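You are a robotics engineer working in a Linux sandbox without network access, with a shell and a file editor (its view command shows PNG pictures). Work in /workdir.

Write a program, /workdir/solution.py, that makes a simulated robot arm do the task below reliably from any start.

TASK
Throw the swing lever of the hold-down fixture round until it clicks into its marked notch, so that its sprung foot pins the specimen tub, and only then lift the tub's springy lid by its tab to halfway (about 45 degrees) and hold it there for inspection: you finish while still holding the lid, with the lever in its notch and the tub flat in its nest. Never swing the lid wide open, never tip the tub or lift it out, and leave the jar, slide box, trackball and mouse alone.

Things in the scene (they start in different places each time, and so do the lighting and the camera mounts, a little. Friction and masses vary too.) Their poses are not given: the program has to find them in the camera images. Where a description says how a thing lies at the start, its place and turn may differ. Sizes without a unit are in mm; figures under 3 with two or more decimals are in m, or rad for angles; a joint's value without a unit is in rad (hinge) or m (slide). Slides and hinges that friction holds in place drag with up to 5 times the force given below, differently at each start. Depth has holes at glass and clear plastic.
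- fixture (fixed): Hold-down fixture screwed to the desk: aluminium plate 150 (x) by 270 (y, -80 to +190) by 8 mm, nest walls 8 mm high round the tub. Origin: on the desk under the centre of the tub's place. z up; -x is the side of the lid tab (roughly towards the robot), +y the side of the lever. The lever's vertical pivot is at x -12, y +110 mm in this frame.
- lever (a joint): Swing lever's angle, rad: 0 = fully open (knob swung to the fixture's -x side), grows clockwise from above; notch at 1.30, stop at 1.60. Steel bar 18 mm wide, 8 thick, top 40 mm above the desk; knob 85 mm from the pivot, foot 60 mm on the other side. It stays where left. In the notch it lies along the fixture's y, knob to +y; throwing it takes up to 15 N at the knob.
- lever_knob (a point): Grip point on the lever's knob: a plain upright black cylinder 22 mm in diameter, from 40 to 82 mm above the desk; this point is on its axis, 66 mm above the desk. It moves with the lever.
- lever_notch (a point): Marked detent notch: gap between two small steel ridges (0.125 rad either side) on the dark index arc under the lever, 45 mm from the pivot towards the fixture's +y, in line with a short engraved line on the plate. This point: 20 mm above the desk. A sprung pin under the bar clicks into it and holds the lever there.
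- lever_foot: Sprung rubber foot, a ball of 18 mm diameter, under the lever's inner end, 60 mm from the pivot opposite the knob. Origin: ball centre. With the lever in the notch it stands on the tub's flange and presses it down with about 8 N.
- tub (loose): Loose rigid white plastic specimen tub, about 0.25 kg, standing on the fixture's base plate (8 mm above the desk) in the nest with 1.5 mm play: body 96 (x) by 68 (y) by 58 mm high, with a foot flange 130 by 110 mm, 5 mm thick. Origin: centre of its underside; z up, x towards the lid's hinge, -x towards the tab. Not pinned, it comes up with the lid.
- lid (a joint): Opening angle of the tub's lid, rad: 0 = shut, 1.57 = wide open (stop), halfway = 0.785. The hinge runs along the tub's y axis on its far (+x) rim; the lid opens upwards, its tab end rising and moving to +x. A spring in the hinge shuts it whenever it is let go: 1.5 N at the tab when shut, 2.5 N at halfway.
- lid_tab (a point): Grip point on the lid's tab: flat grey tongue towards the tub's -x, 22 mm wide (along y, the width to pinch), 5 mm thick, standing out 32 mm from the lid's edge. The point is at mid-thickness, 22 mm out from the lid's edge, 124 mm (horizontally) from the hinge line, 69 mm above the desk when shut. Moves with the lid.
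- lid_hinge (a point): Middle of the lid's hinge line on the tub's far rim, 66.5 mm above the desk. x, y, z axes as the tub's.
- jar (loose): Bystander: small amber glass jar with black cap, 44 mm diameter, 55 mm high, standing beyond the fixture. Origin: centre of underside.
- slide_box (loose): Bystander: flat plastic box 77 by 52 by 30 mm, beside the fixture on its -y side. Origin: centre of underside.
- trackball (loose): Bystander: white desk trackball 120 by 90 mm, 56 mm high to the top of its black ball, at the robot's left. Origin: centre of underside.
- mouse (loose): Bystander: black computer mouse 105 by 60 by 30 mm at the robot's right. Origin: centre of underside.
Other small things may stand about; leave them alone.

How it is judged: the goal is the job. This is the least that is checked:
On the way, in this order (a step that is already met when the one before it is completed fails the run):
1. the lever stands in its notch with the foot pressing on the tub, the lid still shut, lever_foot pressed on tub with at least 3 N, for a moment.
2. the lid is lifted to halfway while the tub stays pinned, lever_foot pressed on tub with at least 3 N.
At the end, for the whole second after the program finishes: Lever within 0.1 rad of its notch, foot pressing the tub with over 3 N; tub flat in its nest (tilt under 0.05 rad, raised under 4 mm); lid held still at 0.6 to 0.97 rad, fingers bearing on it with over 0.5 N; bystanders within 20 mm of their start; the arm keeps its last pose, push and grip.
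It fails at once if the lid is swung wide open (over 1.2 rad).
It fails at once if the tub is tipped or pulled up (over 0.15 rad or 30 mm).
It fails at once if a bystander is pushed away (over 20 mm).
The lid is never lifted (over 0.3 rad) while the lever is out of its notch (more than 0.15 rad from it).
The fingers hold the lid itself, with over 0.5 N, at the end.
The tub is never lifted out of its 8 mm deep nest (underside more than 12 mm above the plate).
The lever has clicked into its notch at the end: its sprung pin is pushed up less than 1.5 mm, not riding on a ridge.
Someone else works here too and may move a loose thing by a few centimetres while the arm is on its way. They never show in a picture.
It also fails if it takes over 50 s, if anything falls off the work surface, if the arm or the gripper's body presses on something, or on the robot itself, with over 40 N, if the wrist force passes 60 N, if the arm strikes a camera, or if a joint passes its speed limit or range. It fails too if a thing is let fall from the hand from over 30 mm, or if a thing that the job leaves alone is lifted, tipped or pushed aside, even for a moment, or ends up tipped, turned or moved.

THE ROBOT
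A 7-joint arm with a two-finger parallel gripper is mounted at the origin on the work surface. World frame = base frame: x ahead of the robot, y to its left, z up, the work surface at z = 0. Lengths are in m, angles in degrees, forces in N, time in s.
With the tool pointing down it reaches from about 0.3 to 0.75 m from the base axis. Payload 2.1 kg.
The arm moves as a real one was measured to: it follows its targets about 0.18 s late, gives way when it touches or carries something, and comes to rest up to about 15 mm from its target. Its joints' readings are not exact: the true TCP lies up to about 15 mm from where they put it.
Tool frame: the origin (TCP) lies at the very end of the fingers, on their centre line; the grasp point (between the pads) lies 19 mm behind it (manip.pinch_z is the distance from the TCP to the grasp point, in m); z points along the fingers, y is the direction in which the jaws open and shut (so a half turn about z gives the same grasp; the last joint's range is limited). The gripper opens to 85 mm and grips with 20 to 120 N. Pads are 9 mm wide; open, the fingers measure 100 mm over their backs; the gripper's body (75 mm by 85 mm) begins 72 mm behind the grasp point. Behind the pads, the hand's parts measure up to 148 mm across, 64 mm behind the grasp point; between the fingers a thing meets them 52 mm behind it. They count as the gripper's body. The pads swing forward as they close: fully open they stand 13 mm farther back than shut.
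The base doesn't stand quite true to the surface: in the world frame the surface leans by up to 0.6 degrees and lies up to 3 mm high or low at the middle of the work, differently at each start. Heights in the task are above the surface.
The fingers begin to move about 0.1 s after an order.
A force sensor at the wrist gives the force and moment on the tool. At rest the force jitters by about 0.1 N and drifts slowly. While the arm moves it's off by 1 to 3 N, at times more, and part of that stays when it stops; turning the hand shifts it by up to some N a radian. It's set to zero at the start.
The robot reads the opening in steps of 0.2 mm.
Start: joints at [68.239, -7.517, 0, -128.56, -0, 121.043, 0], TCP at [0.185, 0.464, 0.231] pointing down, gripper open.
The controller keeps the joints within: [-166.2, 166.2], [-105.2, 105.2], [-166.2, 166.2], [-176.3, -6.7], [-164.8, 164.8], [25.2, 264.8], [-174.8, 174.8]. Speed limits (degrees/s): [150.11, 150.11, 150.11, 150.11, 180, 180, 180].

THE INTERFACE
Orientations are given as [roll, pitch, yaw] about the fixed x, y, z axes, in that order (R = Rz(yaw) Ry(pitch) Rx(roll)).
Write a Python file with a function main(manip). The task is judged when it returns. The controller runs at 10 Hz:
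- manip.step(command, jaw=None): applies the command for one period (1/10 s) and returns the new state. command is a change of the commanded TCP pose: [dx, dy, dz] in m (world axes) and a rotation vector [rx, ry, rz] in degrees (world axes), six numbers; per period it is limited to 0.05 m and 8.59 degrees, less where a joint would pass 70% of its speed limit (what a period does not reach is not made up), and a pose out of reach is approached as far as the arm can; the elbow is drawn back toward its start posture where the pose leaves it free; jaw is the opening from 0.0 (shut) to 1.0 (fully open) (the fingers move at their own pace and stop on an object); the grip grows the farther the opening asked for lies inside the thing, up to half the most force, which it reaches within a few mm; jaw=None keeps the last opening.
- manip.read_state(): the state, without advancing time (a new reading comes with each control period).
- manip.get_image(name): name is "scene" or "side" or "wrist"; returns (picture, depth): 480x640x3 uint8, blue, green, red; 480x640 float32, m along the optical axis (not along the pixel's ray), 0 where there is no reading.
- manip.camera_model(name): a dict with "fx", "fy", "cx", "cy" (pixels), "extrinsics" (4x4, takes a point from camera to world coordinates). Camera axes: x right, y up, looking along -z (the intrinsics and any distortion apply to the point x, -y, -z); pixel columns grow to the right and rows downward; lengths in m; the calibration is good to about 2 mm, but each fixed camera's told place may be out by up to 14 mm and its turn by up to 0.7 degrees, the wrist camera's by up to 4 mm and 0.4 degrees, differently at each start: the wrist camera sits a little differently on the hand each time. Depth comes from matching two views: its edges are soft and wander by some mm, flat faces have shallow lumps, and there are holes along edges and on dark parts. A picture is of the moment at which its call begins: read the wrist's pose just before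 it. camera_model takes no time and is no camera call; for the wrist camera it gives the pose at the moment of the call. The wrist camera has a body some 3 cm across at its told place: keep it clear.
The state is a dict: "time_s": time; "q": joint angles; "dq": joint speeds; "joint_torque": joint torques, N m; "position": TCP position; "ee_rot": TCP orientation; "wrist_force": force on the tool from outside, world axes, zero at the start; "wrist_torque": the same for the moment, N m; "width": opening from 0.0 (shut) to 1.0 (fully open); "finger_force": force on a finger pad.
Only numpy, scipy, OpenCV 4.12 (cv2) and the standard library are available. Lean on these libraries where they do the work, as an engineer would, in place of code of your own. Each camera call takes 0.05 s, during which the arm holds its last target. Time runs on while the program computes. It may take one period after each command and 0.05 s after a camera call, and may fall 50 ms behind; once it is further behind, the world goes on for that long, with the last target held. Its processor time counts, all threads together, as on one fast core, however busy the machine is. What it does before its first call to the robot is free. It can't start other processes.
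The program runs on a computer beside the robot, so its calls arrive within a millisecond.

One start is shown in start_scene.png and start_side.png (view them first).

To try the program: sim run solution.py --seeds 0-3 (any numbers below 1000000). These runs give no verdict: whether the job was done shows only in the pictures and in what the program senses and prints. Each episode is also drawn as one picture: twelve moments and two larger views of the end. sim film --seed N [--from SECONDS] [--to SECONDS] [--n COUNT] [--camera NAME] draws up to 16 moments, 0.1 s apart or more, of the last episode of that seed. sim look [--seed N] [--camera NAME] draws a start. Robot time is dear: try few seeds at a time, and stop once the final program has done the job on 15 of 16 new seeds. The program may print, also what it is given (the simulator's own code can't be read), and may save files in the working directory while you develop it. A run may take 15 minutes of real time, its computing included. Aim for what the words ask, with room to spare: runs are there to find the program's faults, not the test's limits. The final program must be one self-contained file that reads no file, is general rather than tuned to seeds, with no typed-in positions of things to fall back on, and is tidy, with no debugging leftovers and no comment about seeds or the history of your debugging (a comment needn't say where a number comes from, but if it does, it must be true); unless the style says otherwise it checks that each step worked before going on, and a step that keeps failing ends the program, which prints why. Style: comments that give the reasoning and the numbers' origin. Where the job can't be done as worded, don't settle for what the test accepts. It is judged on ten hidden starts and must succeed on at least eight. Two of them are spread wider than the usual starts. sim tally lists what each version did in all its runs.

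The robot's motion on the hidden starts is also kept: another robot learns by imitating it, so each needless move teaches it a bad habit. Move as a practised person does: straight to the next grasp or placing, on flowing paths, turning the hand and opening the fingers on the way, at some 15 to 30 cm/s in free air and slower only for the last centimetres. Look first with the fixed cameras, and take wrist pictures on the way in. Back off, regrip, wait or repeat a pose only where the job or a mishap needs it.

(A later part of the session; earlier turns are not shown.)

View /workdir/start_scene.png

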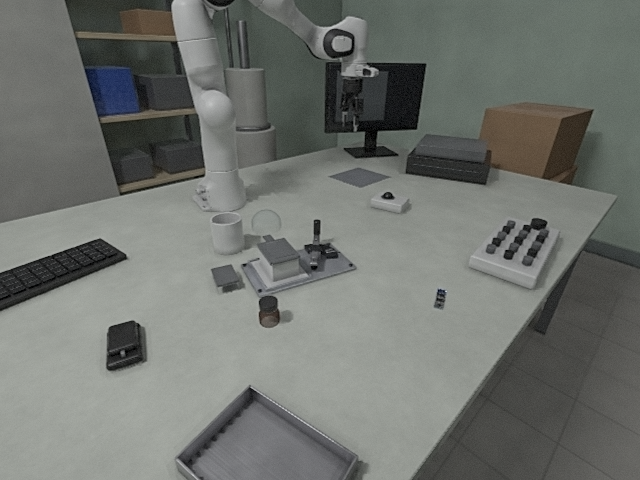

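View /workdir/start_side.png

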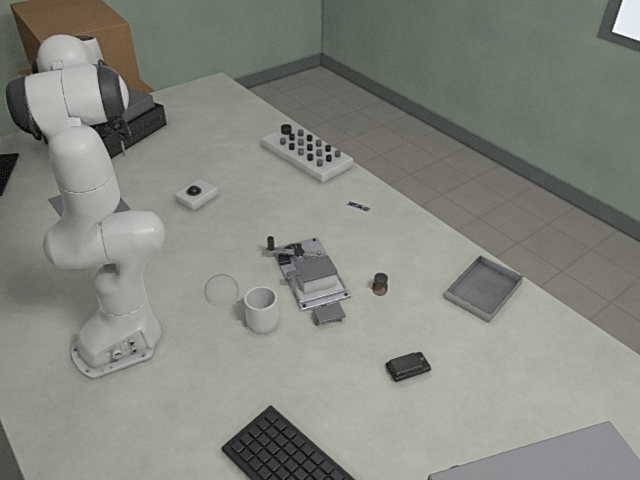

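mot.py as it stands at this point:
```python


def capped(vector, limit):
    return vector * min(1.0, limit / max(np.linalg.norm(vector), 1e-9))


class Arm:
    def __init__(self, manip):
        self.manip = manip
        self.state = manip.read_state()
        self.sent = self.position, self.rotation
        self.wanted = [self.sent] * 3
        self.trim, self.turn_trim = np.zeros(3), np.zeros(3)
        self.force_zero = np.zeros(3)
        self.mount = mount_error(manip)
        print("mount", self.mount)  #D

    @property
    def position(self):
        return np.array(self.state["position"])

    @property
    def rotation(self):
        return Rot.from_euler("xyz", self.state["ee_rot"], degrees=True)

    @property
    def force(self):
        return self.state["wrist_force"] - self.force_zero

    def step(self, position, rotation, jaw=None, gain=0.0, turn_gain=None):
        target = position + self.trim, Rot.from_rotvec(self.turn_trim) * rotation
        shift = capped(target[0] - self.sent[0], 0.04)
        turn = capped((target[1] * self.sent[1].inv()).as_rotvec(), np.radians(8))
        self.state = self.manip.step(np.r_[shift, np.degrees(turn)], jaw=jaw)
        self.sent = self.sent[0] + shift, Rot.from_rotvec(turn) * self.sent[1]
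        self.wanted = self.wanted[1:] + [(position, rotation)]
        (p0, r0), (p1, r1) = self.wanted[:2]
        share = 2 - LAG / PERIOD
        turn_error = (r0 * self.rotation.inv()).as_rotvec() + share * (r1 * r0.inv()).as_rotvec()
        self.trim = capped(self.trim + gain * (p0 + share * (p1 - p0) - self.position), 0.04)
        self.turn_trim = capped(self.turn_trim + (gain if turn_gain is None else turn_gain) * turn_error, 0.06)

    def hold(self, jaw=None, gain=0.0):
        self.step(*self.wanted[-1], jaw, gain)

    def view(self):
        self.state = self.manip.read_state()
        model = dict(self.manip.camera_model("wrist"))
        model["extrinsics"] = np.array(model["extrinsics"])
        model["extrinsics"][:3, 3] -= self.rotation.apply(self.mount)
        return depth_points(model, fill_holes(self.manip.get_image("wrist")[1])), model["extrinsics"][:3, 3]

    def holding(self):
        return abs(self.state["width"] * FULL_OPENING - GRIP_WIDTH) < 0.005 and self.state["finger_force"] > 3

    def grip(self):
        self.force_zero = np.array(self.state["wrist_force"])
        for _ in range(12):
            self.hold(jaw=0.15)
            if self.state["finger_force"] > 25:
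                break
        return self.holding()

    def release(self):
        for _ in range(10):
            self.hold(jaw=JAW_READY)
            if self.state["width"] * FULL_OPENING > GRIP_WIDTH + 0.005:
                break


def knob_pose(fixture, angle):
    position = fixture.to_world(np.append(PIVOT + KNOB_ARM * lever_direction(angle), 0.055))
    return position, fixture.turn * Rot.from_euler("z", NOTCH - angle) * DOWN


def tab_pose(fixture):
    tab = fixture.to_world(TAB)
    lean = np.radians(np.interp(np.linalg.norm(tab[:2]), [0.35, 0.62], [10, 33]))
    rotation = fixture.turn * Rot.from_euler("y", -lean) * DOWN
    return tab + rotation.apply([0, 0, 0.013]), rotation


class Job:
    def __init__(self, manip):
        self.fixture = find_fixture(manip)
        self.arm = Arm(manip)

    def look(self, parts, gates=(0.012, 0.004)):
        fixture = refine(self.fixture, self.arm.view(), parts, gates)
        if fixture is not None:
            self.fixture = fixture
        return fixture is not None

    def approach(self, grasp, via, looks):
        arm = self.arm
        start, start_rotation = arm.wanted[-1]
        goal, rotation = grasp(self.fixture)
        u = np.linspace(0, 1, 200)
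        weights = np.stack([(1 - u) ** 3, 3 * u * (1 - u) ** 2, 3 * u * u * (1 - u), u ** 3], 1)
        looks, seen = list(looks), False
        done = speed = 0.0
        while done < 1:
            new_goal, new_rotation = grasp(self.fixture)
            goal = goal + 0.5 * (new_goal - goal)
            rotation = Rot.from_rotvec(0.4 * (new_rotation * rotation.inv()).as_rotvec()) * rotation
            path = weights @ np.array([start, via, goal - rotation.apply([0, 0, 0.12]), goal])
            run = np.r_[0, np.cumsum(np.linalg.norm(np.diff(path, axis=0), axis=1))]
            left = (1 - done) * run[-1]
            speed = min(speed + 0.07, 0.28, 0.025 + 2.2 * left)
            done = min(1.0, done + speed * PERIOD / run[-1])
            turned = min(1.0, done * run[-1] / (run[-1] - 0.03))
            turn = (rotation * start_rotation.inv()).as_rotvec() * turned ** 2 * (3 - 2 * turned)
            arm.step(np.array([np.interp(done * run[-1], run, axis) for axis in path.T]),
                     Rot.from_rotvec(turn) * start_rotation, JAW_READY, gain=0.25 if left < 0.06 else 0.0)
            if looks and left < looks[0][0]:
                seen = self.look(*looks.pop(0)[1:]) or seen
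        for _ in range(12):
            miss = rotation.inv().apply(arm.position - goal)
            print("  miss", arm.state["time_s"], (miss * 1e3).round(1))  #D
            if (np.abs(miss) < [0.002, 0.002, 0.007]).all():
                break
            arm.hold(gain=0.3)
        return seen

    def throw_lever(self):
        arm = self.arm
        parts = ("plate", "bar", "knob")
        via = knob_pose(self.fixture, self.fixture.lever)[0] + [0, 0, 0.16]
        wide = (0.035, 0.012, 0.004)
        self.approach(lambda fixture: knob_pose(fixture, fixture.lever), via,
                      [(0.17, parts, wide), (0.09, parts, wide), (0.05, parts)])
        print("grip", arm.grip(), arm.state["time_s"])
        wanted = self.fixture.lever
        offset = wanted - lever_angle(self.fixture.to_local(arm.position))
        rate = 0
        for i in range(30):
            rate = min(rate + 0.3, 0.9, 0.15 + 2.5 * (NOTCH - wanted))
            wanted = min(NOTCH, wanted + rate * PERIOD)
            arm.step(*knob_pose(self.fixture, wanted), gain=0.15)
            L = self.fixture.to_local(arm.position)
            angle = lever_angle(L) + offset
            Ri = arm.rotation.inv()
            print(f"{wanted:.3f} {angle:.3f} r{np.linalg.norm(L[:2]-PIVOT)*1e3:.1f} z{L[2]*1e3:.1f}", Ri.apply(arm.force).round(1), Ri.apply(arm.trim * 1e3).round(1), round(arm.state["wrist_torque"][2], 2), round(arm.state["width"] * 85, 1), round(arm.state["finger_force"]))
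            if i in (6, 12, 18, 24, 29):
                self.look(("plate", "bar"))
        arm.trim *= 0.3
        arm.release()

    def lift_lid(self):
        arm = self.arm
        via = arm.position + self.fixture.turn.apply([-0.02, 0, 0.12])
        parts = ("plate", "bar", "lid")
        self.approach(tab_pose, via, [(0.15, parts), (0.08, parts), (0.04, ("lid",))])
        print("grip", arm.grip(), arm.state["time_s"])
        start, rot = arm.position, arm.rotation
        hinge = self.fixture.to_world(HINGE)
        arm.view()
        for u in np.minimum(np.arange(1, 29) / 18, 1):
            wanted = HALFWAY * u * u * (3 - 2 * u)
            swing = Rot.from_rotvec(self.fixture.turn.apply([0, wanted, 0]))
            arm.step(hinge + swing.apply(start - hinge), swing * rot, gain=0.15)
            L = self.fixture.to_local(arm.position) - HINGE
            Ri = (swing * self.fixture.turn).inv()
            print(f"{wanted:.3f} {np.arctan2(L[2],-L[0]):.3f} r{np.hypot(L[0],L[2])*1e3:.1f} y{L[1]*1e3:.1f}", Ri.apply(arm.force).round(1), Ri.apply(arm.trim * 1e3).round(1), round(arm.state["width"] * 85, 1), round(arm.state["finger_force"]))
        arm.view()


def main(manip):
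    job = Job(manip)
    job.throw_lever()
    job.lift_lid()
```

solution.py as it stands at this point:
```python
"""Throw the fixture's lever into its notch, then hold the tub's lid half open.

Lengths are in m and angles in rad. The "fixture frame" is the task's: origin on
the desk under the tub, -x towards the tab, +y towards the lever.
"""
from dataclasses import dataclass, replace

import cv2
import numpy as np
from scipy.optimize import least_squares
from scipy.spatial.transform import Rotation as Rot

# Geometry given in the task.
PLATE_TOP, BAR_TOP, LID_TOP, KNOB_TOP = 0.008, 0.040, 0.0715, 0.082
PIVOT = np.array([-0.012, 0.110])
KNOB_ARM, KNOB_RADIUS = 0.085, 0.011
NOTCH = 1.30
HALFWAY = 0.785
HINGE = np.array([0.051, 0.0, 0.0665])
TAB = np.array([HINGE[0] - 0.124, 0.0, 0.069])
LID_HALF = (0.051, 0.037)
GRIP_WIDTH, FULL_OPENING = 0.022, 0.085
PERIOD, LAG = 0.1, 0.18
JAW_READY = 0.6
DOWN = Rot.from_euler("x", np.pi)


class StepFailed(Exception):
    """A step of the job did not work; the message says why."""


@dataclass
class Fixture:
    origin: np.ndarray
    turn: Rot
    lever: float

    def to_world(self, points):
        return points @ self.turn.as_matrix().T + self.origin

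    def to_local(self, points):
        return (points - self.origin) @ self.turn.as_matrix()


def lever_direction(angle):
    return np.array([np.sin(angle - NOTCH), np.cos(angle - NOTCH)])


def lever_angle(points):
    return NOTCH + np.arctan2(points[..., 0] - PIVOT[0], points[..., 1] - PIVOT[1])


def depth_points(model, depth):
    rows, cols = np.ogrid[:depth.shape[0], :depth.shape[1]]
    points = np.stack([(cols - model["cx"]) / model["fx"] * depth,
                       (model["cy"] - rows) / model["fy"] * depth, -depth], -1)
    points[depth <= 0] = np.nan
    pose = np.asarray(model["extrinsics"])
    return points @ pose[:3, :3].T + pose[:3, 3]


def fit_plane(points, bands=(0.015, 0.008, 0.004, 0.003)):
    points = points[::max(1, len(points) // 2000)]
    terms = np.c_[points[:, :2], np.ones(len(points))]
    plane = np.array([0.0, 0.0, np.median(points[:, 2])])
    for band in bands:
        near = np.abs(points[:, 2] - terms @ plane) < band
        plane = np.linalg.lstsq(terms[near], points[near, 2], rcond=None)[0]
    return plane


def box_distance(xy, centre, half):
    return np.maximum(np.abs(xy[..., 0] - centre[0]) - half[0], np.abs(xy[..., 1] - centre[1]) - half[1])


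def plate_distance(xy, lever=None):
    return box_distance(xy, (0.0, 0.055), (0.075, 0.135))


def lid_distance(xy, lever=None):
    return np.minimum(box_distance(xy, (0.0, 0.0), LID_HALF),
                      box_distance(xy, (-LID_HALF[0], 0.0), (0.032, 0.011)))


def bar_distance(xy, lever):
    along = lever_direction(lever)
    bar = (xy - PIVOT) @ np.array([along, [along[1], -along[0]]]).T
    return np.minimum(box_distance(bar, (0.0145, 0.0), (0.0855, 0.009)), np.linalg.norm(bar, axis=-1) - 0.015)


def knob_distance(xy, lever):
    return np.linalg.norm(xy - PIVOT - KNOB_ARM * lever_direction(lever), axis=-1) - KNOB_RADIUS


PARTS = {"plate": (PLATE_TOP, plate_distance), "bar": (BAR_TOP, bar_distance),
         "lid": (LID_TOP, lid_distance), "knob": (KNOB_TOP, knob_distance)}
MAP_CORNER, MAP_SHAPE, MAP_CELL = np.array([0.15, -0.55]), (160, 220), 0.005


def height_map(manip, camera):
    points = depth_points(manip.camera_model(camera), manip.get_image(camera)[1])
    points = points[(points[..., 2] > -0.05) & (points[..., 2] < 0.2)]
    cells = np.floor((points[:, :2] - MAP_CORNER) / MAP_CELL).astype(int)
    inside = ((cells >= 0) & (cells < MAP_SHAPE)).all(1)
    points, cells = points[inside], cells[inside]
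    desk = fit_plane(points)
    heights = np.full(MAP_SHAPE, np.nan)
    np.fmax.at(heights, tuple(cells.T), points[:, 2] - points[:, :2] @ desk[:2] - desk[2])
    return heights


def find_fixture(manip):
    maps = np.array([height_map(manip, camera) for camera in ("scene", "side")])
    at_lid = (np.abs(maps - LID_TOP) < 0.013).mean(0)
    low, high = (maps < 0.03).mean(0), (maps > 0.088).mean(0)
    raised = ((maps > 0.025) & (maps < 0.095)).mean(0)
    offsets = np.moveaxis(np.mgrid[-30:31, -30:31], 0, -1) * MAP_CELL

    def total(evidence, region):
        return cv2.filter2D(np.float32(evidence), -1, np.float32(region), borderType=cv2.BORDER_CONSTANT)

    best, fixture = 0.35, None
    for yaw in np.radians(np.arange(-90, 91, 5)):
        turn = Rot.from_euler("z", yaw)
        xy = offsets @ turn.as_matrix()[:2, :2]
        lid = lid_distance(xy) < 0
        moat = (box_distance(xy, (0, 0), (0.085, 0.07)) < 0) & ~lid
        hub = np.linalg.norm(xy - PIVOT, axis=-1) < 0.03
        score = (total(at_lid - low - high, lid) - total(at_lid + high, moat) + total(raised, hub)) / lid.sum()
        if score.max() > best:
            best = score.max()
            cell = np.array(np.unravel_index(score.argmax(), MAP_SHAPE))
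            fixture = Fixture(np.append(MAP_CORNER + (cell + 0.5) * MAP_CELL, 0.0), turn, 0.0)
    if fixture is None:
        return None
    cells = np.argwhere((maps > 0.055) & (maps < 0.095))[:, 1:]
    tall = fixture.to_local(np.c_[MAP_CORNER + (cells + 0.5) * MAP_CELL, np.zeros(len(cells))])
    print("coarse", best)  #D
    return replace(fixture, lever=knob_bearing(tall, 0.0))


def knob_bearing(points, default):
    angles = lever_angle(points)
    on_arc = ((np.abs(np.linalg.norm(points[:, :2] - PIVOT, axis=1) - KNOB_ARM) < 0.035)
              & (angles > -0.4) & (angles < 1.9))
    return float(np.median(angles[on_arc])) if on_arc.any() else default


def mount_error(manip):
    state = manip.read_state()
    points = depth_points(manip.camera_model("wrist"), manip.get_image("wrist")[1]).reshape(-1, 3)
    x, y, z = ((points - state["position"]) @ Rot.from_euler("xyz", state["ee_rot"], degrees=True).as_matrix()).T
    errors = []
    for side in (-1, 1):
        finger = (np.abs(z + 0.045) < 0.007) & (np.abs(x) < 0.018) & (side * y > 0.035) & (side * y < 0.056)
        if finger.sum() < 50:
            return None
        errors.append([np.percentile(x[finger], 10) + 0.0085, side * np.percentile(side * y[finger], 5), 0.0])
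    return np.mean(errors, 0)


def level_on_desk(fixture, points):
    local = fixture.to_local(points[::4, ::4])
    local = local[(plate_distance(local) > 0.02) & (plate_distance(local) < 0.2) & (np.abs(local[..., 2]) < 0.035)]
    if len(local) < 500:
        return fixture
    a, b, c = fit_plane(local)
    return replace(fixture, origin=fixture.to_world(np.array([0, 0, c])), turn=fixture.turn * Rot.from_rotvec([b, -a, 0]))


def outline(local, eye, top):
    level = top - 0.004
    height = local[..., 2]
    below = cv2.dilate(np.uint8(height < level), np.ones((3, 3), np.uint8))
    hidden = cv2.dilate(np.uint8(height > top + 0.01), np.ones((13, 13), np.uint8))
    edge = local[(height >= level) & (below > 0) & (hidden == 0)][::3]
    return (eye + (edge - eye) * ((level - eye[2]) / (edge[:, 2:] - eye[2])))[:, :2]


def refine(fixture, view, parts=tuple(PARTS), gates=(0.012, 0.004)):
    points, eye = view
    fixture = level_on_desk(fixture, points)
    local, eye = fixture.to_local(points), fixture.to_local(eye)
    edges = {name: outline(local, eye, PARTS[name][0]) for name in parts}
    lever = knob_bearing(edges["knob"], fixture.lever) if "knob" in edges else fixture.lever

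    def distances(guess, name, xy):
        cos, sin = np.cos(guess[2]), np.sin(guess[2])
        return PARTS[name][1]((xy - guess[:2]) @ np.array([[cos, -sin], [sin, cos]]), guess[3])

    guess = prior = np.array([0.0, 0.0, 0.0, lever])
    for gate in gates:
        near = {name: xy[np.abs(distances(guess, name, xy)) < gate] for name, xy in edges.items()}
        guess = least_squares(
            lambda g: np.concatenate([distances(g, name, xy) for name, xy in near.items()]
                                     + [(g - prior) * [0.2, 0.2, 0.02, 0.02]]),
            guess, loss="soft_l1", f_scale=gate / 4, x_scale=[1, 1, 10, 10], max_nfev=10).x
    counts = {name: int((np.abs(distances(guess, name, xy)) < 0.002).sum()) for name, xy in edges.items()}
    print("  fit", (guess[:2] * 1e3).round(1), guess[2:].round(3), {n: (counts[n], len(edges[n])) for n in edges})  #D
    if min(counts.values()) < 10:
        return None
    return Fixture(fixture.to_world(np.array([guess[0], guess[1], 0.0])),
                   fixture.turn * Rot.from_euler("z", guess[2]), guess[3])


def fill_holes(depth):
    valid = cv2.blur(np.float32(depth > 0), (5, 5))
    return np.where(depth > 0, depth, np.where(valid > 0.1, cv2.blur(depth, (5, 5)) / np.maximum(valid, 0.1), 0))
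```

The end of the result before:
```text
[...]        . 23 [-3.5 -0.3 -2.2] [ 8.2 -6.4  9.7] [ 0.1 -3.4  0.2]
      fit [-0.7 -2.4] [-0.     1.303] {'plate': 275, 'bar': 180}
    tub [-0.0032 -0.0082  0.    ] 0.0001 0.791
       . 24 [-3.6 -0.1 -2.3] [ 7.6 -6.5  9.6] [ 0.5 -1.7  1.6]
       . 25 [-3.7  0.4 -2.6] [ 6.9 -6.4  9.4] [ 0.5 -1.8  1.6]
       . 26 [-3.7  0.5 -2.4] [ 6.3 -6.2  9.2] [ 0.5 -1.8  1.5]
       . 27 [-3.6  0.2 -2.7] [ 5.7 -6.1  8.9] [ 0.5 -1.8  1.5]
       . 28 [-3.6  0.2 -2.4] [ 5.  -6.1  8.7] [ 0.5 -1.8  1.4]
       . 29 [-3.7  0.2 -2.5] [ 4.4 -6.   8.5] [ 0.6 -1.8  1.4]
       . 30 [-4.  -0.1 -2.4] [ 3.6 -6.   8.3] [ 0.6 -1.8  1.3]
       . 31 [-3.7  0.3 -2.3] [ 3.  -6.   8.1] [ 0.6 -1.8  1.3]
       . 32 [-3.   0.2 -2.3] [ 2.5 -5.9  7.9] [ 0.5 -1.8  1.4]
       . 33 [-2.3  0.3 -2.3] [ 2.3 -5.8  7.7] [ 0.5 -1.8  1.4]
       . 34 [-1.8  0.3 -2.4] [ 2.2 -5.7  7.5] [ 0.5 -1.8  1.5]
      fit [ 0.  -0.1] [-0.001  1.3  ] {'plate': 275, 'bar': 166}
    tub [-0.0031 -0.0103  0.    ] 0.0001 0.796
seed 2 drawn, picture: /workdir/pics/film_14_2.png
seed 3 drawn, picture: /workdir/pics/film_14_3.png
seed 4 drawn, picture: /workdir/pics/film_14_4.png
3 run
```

```bash
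cd /workdir; python3 - <<'E'
s=open('src.py').read()
s=s[:s.index('        self.look(("plate",))\n')]+'''        self.look(("plate",))
        self.on_lid = (self.fixture.to_local(arm.position) - HINGE,
                       self.fixture.turn.inv() * arm.rotation)
        self.lid = 0.0
        self.swing_lid(HALFWAY)
        for _ in range(TRIES):
            if not self.look(("plate", "bar")):
                continue
            self.check_lever()
            local = self.fixture.to_local(self.points)
            (tilt, rise), angle = tub_lift(local), lid_angle(local)
            print("final", tilt.round(3), round(rise * 1e3, 1), arm.force.round(1), round(arm.state["finger_force"]))  #D
            # About half of what the task allows, in each.
            if np.linalg.norm(tilt) < 0.03 and rise < 0.002 and abs(angle - HALFWAY) < 0.09:
                return angle
            # The hand holds the tub through the lid: undoing the tub's offset reseats it.
            back = Rot.from_euler("y", -self.lid)
            level = Rot.from_rotvec(back.apply(-tilt))
            shift = back.apply(np.cross(-tilt, HINGE) - [0.0, 0.0, rise])
            self.on_lid = level.apply(self.on_lid[0]) + shift, level * self.on_lid[1]
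            self.swing_lid(np.clip(self.lid + HALFWAY - angle, 0.6, 0.97))
        raise StepFailed("the lid is not seen at halfway with the tub flat in its nest")

    def swing_lid(self, end):
        """Turn hand and lid together about the hinge to the angle `end`, and come to rest."""
        arm, begin = self.arm, self.lid
        steps = max(3, round(abs(end - begin) / 0.4 / PERIOD))      # 0.4 rad/s on average
        for step in range(1, steps + 3):                            # two more for the lag
            self.lid = begin + (end - begin) * ease(min(1.0, step / steps))
            swing = Rot.from_euler("y", self.lid)
            axes = self.fixture.turn * swing
            # The foot pins only one side of the tub, so a pull of a few N would tilt it;
            # a light push towards the hinge keeps it down instead.
            arm.move_held(self.fixture.to_world(HINGE + swing.apply(self.on_lid[0])),
                          axes * self.on_lid[1], tangent=axes.apply([0.0, 0.0, 1.0]),
                          press=axes.apply([1.5, 0.0, 0.0]))
            # The joints' error shifts by several mm as the hand turns: keep sighting the plate.
            if step % 5 == 0 and step < steps:
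                self.look(("plate",))
        arm.settle()

    def check_lever(self):
        if abs(self.fixture.lever - NOTCH) > NOTCH_LIMIT:
            self.latched = False
            raise StepFailed(f"the lever stands at {self.fixture.lever:.2f} rad, out of its notch")

    def let_go(self):
        """After a failed step: lower the lid if it is held, lest it snap shut, and open."""
        if self.on_lid is not None and self.arm.holding:
            with suppress(StepFailed):
                self.swing_lid(0.0)
        self.on_lid = None
        self.arm.wanted = [(self.arm.position, self.arm.rotation)] * 3
        self.arm.release()

    def run(self):
        """Do whatever of the job is still to be done."""
        if self.fixture is None:
            self.fixture = find_fixture(self.manip)
        if self.mount is None:
            self.mount = mount_error(self.manip)
        if not self.latched:
            self.throw_lever()
        angle = self.lift_lid()
        print(f"Done: lever at {self.fixture.lever:.2f} rad, lid held at {angle:.2f} rad, tub flat.")


def main(manip):
    job = Job(manip)
    for attempt in range(1, TRIES + 1):
        try:
            job.run()
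            return
        except StepFailed as failure:
            print(f"Try {attempt} of {TRIES} failed: {failure}.")
            job.let_go()
    print("Giving up: the job is not done.")
'''
s=s.replace('from dataclasses','from contextlib import suppress\nfrom dataclasses')
s=s.replace('''        self.fixture = self.mount = self.points = None
        self.latched = False
''','''        self.fixture = self.mount = None
        self.points = None      # world points of the latest wrist picture
        self.latched = False    # the lever has been seen in its notch
        self.on_lid = None      # the hand's pose from the hinge, in the lid's axes, while held
        self.lid = 0.0          # the angle the lid is steered to
''')
s=s.replace('best, fixture = 0.3,','best, fixture = 0.4,')
s=s.replace('''        if np.linalg.norm(self.force) > FORCE_LIMIT / 2:
''','''        # Only a force against the motion counts, so that backing out stays possible.
        if np.linalg.norm(self.force) > FORCE_LIMIT / 2 and self.force @ (position - self.position) < 0:
''')
s=s.replace('''    def grip(self):''','''    def settle(self):
        """Keep the last target until the hand moves less than 5 mm/s."""
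        for _ in range(10):
            before = self.position
            self.command(*self.wanted[-1])
            if np.linalg.norm(self.position - before) < 0.005 * PERIOD:
                break

    def grip(self):''')
s=s.replace('''NOTCH_LIMIT = 0.045     # ... and is in it up to this; the ridges are 0.125 away''','''NOTCH_RELEASE = 0.035   # ... let go if it is seen this near ...
NOTCH_LIMIT = 0.045     # ... and thrown again beyond this; the ridges are 0.125 away''').replace('NOTCH) < 0.035','NOTCH) < NOTCH_RELEASE')
s=''.join(l for l in s.splitlines(True) if '"   .' not in l)
open('src.py','w').write(s)
E
cat > an.py <<'E'
import sys,pickle,glob,os
from solution import *
np.set_printoptions(suppress=True,precision=1,linewidth=200)
for f in sorted(glob.glob('d/r_*'),key=os.path.getmtime)[-int(sys.argv[1]):]:
    log,pics=pickle.load(open(f,'rb'));dq=np.abs([l[2]['dq'] for l in log]);q=np.array([l[2]['q'] for l in log]);i,j=np.unravel_index(dq.argmax(),dq.shape)
    class M:
        def camera_model(s,n):return pics[n=='side'][1]
        def get_image(s,n):return pics[n=='side'][2:]
    fx=find_fixture(M());o=[]
    for k in(4,-1):
        s,c,im,d=pics[k];P=depth_points(c,d)
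        fx=refine(fx if k>0 else replace(fx,lever=1.3),depth_points(c,fill_holes(d)),c['extrinsics'][:3,3],('plate','bar','knob')[:3 if k>0 else 2],(.035,.012,.004));L=fx.to_local(P)
        h=lambda r:np.median(L[np.linalg.norm(L[...,:2]-PIVOT-r*lever_direction(fx.lever),axis=-1)<.002][:,2])*1e3
        o+=[h(.045)-h(.028),h(-.06)-h(-.035)]
    print(f,'dq',round(dq.max()),'j',j+1,'t',log[i][2]['time_s'],'q4',q[:,3].min().round(),q[:,3].max().round(),'q6',q[:,5].min().round(),'pin,foot before/after',np.array(o))
E
grep -v '#D$' src.py > solution.py; cat src.py wrap.py > dev.py; sim run dev.py --seeds 5-10 | grep -v drawn; python3 an.py 9 2>/dev/null
```

```text
seed 5: ran (12.35 s, 0.2 s of it while the program computed)
  peaks (forces smoothed over 0.04 s; joint_speed as a share of its limit): {'wrist_N': 11.37, 'joint_speed': 0.37}
  printed:
    d/r_1087633.pkl
    coarse 0.84 next 0.26 [ 0.52 -0.04  0.  ] -5.0 0.09
    mount [-2.3 -0.6  0. ]
      fit [ 6.4 -4.7] [-0.051  0.061] {'plate': 178, 'bar': 118, 'knob': 47}
      fit [-0.7  0.5] [0.003 0.067] {'plate': 214, 'bar': 196, 'knob': 53}
      fit [-0.6  0.5] [-0.005  0.06 ] {'plate': 206, 'bar': 230, 'knob': 53}
    arrive 3.2 waited 0 [ 0.7  0.1 -5.8]
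    swung 17 1.276 [-2.8  0.8 -0.3]
      fit [-0.2 -0.4] [0.004 1.314] {'plate': 205, 'bar': 217}
      fit [-0.8 -1.7] [-0.005  1.307] {'plate': 282, 'bar': 214, 'lid': 187}
      fit [-0.5  1.9] [0.004 1.307] {'plate': 381, 'bar': 222, 'lid': 240}
      fit [-1.3  0.4] [0.007 1.307] {'lid': 141}
    arrive 7.9 waited 1 [-0.9 -0.1 -2.6]
      fit [1.  2.5] [-0.     1.307] {'plate': 345}
      fit [ 0.2 -0.9] [0.    1.307] {'plate': 332}
      fit [ 0.3 -3. ] [0.001 1.307] {'plate': 323}
      fit [ 0.3 -3.5] [-0.005  1.307] {'plate': 308}
      fit [-0.9 -2.4] [0.001 1.316] {'plate': 252, 'bar': 126}
    final [-0.002  0.008  0.   ] 0.0 [-4.   0.1  0.3] 59
    Done: lever at 1.32 rad, lid held at 0.79 rad, tub flat.
seed 6: ran (12.47 s, 0.23 s of it while the program computed)
  peaks (forces smoothed over 0.04 s; joint_speed as a share of its limit): {'wrist_N': 11.34, 'joint_speed': 0.37}
  printed:
    d/r_1084559.pkl
    coarse 0.78 next 0.28 [ 0.54 -0.14  0.  ] -5.0 0.38
    mount [ 0.9 -0.7  0. ]
      fit [ -0.2 -13.7] [0.013 0.305] {'plate': 203, 'bar': 87, 'knob': 48}
      fit [-1.6  0.4] [-0.006  0.294] {'plate': 282, 'bar': 172, 'knob': 52}
      fit [-0.7  0.6] [-0.003  0.291] {'plate': 217, 'bar': 227, 'knob': 53}
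    arrive 3.525 waited 0 [ 1.5  1.1 -3.5]
    swung 14 1.278 [-2.3  0.2 -2.4]
      fit [ 0.9 -0.2] [0.012 1.314] {'plate': 206, 'bar': 227}
      fit [-3.  -2.4] [-0.01   1.312] {'plate': 302, 'bar': 218, 'lid': 218}
      fit [-0.8  2. ] [0.003 1.311] {'plate': 413, 'bar': 237, 'lid': 241}
      fit [-2.   1.1] [0.007 1.311] {'lid': 205}
    arrive 8.025 waited 2 [-4.1 -1.7 -0.3]
      fit [2.2 2.1] [-0.005  1.311] {'plate': 374}
      fit [-0.2  0. ] [0.002 1.311] {'plate': 377}
      fit [ 0.2 -3.2] [0.001 1.311] {'plate': 349}
      fit [ 0.8 -3.2] [-0.001  1.311] {'plate': 328}
      fit [ 0.6 -2.6] [-0.003  1.307] {'plate': 280, 'bar': 168}
    final [0.001 0.011 0.   ] 0.3 [-4.1  0.5  0.5] 59
    Done: lever at 1.31 rad, lid held at 0.78 rad, tub flat.
seed 7: ran (12.44 s, 0.19 s of it while the program computed)
  peaks (forces smoothed over 0.04 s; joint_speed as a share of its limit): {'wrist_N': 9.4, 'joint_speed': 0.45}
  printed:
    d/r_1067282.pkl
    coarse 0.73 next 0.29 [0.6  0.05 0.  ] -10.0 0.32
    mount [0.7 1.6 0. ]
      fit [ 17.7 -16.4] [0.008 0.351] {'plate': 198, 'bar': 81, 'knob': 35}
      fit [-0.5 -0.1] [-0.     0.342] {'plate': 205, 'bar': 183, 'knob': 40}
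      fit [-0.9  0.2] [-0.003  0.336] {'plate': 250, 'bar': 241, 'knob': 54}
    arrive 3.2917 waited 1 [ 0.2 -0.4 -4.3]
    swung 13 1.277 [-1.2 -1.1 -0.1]
      fit [ 0.6 -1.6] [0.006 1.303] {'plate': 190, 'bar': 228}
      fit [-1.2 -0.3] [-0.004  1.313] {'plate': 313, 'bar': 226, 'lid': 179}
      fit [-2.6  2.5] [0.002 1.315] {'plate': 471, 'bar': 237, 'lid': 218}
      fit [-2.6 -0. ] [0.002 1.315] {'lid': 195}
    arrive 7.9917 waited 5 [0.6 1.3 0.9]
      fit [0.7 1.3] [0.001 1.315] {'plate': 397}
      fit [ 0.8 -0.2] [-0.     1.315] {'plate': 396}
      fit [ 2.  -1.7] [-0.001  1.315] {'plate': 374}
      fit [ 1.6 -3.5] [0.    1.315] {'plate': 355}
      fit [ 1.1 -3. ] [0.    1.309] {'plate': 303, 'bar': 209}
    final [-0.003 -0.     0.   ] 0.2 [-3.9  0.3 -0.4] 59
    Done: lever at 1.31 rad, lid held at 0.78 rad, tub flat.
seed 8: ran (12.32 s, 0.17 s of it while the program computed)
  peaks (forces smoothed over 0.04 s; joint_speed as a share of its limit): {'wrist_N': 10.97, 'joint_speed': 0.55}
  printed:
    d/r_1116936.pkl
    coarse 0.62 next 0.28 [0.6  0.04 0.  ] 15.0 0.3
    mount [1.5 1.9 0. ]
      fit [-8.1  2.7] [-0.095  0.093] {'plate': 242, 'bar': 127, 'knob': 47}
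      fit [-0.6  0.9] [-0.006  0.08 ] {'plate': 207, 'bar': 190, 'knob': 50}
      fit [0. 1.] [0.004 0.082] {'plate': 221, 'bar': 225, 'knob': 59}
    arrive 3.175 waited 1 [ 1.2  2.3 -3.9]
    swung 16 1.289 [-2.1 -0.7 -0.9]
      fit [ 0.8 -0.3] [0.003 1.315] {'plate': 193, 'bar': 217}
      fit [-1.1 -1.2] [-0.003  1.313] {'plate': 296, 'bar': 230, 'lid': 208}
      fit [-1.1  3.2] [0.001 1.317] {'plate': 376, 'bar': 225, 'lid': 209}
      fit [-1.2  0.4] [0.015 1.317] {'lid': 176}
    arrive 7.875 waited 2 [-1.9 -1.6 -1.8]
      fit [2.3 0.8] [-0.009  1.317] {'plate': 378}
      fit [-0.4  0. ] [0.001 1.317] {'plate': 383}
      fit [-0.3 -2.4] [-0.002  1.317] {'plate': 336}
      fit [ 0.3 -3.8] [-0.005  1.317] {'plate': 354}
      fit [ 0.5 -3.1] [-0.001  1.305] {'plate': 290, 'bar': 185}
    final [-0.001 -0.004  0.   ] 0.1 [-3.6 -0.9  0.8] 59
    Done: lever at 1.30 rad, lid held at 0.78 rad, tub flat.
seed 9: ran (12.84 s, 0.19 s of it while the program computed)
  peaks (forces smoothed over 0.04 s; joint_speed as a share of its limit): {'wrist_N': 13.37, 'joint_speed': 0.62}
  printed:
    d/r_1083296.pkl
    coarse 0.74 next 0.30 [ 0.61 -0.13  0.  ] 5.0 -0.02
    mount [ 0.8 -1.1  0. ]
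      fit [  7.  -22.9] [0.069 0.053] {'plate': 163, 'bar': 109, 'knob': 56}
      fit [0.1 0.9] [0.002 0.054] {'plate': 239, 'bar': 181, 'knob': 54}
      fit [-0.1  1.3] [-0.     0.052] {'plate': 201, 'bar': 201, 'knob': 61}
    arrive 3.6917 waited 1 [ 0.3  0.4 -4.6]
    swung 17 1.282 [-2.1  0.3 -0.5]
      fit [1.4 0.2] [0.009 1.31 ] {'plate': 209, 'bar': 226}
      fit [-3.2 -1.5] [-0.01  1.3 ] {'plate': 308, 'bar': 235, 'lid': 252}
      fit [0.2 2.2] [0.005 1.308] {'plate': 345, 'bar': 230, 'lid': 229}
      fit [-0.8  0.1] [0.001 1.308] {'lid': 199}
    arrive 8.3917 waited 1 [ 0.3 -1.1 -1.9]
      fit [1.4 0.1] [0.001 1.308] {'plate': 388}
      fit [-0.   0.4] [0.002 1.308] {'plate': 395}
      fit [-1.1 -0.3] [-0.001  1.308] {'plate': 358}
      fit [-0.7 -3.1] [-0.002  1.308] {'plate': 376}
      fit [ 0.3 -2.4] [0.    1.297] {'plate': 306, 'bar': 201}
    final [-0.001 -0.002  0.   ] 0.0 [-3.8 -0.1  1.4] 59
    Done: lever at 1.30 rad, lid held at 0.77 rad, tub flat.
seed 10: ran (12.9 s, 0.25 s of it while the program computed)
  peaks (forces smoothed over 0.04 s; joint_speed as a share of its limit): {'wrist_N': 11.57, 'joint_speed': 0.37}
  printed:
    d/r_1083822.pkl
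    coarse 0.81 next 0.27 [ 0.56 -0.11  0.  ] -15.0 0.17
    mount [2.9 2.7 0. ]
      fit [  8.  -18.5] [0.059 0.224] {'plate': 193, 'bar': 82, 'knob': 54}
      fit [-2.1 -0.1] [-0.013  0.197] {'plate': 219, 'bar': 187, 'knob': 56}
      fit [0.1 1.1] [0.007 0.206] {'plate': 223, 'bar': 218, 'knob': 58}
    arrive 3.55 waited 0 [ 1.3 -0.3 -6.6]
    swung 15 1.283 [-2.3 -0.  -1.6]
      fit [-1.2 -1.1] [-0.003  1.313] {'plate': 194, 'bar': 216}
      fit [-1.3 -1.8] [-0.007  1.312] {'plate': 294, 'bar': 236, 'lid': 203}
      fit [-1.   2.5] [0.003 1.308] {'plate': 404, 'bar': 242, 'lid': 216}
      fit [-1.4  0.6] [0.009 1.308] {'lid': 159}
    arrive 8.45 waited 5 [-2.9  1.5 -0.4]
      fit [2.  2.3] [-0.006  1.308] {'plate': 367}
      fit [-0.2 -0.2] [0.002 1.308] {'plate': 381}
      fit [-0.1 -3.3] [0.    1.308] {'plate': 378}
      fit [-0.1 -3.7] [0.001 1.308] {'plate': 344}
      fit [-0.1 -2.8] [-0.     1.307] {'plate': 295, 'bar': 189}
    final [-0.002 -0.001  0.   ] 0.1 [-3.7  1.2  0.4] 59
    Done: lever at 1.31 rad, lid held at 0.79 rad, tub flat.
6 run
d/r_1091039.pkl dq 108 j 5 t 7.2 q4 -147.0 -90.0 q6 101.0 pin,foot before/after [ 3.4  nan  4.4 12.1]
d/r_1095645.pkl dq 64 j 7 t 4.725 q4 -155.0 -95.0 q6 97.0 pin,foot before/after [  4.    nan   4.  195.5]
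d/r_1093268.pkl dq 72 j 4 t 6.85 q4 -145.0 -82.0 q6 98.0 pin,foot before/after [ 3.8  nan  4.2 11.6]
d/r_1087633.pkl dq 66 j 7 t 4.3 q4 -162.0 -105.0 q6 96.0 pin,foot before/after [  3.8   nan   4.  121.5]
d/r_1084559.pkl dq 66 j 5 t 8.875 q4 -159.0 -99.0 q6 96.0 pin,foot before/after [  3.8   nan   3.7 133.1]
d/r_1067282.pkl dq 81 j 5 t 8.9417 q4 -148.0 -91.0 q6 98.0 pin,foot before/after [  4.    nan   4.2 194.2]
d/r_1116936.pkl dq 92 j 5 t 7.125 q4 -154.0 -93.0 q6 97.0 pin,foot before/after [  3.7   nan   3.9 191.8]
d/r_1083822.pkl dq 66 j 7 t 4.65 q4 -156.0 -96.0 q6 96.0 pin,foot before/after [  4.    nan   3.7 190.4]
d/r_1083296.pkl dq 106 j 5 t 7.3917 q4 -144.0 -86.0 q6 99.0 pin,foot before/after [ 3.7  nan  3.6 11.7]
```

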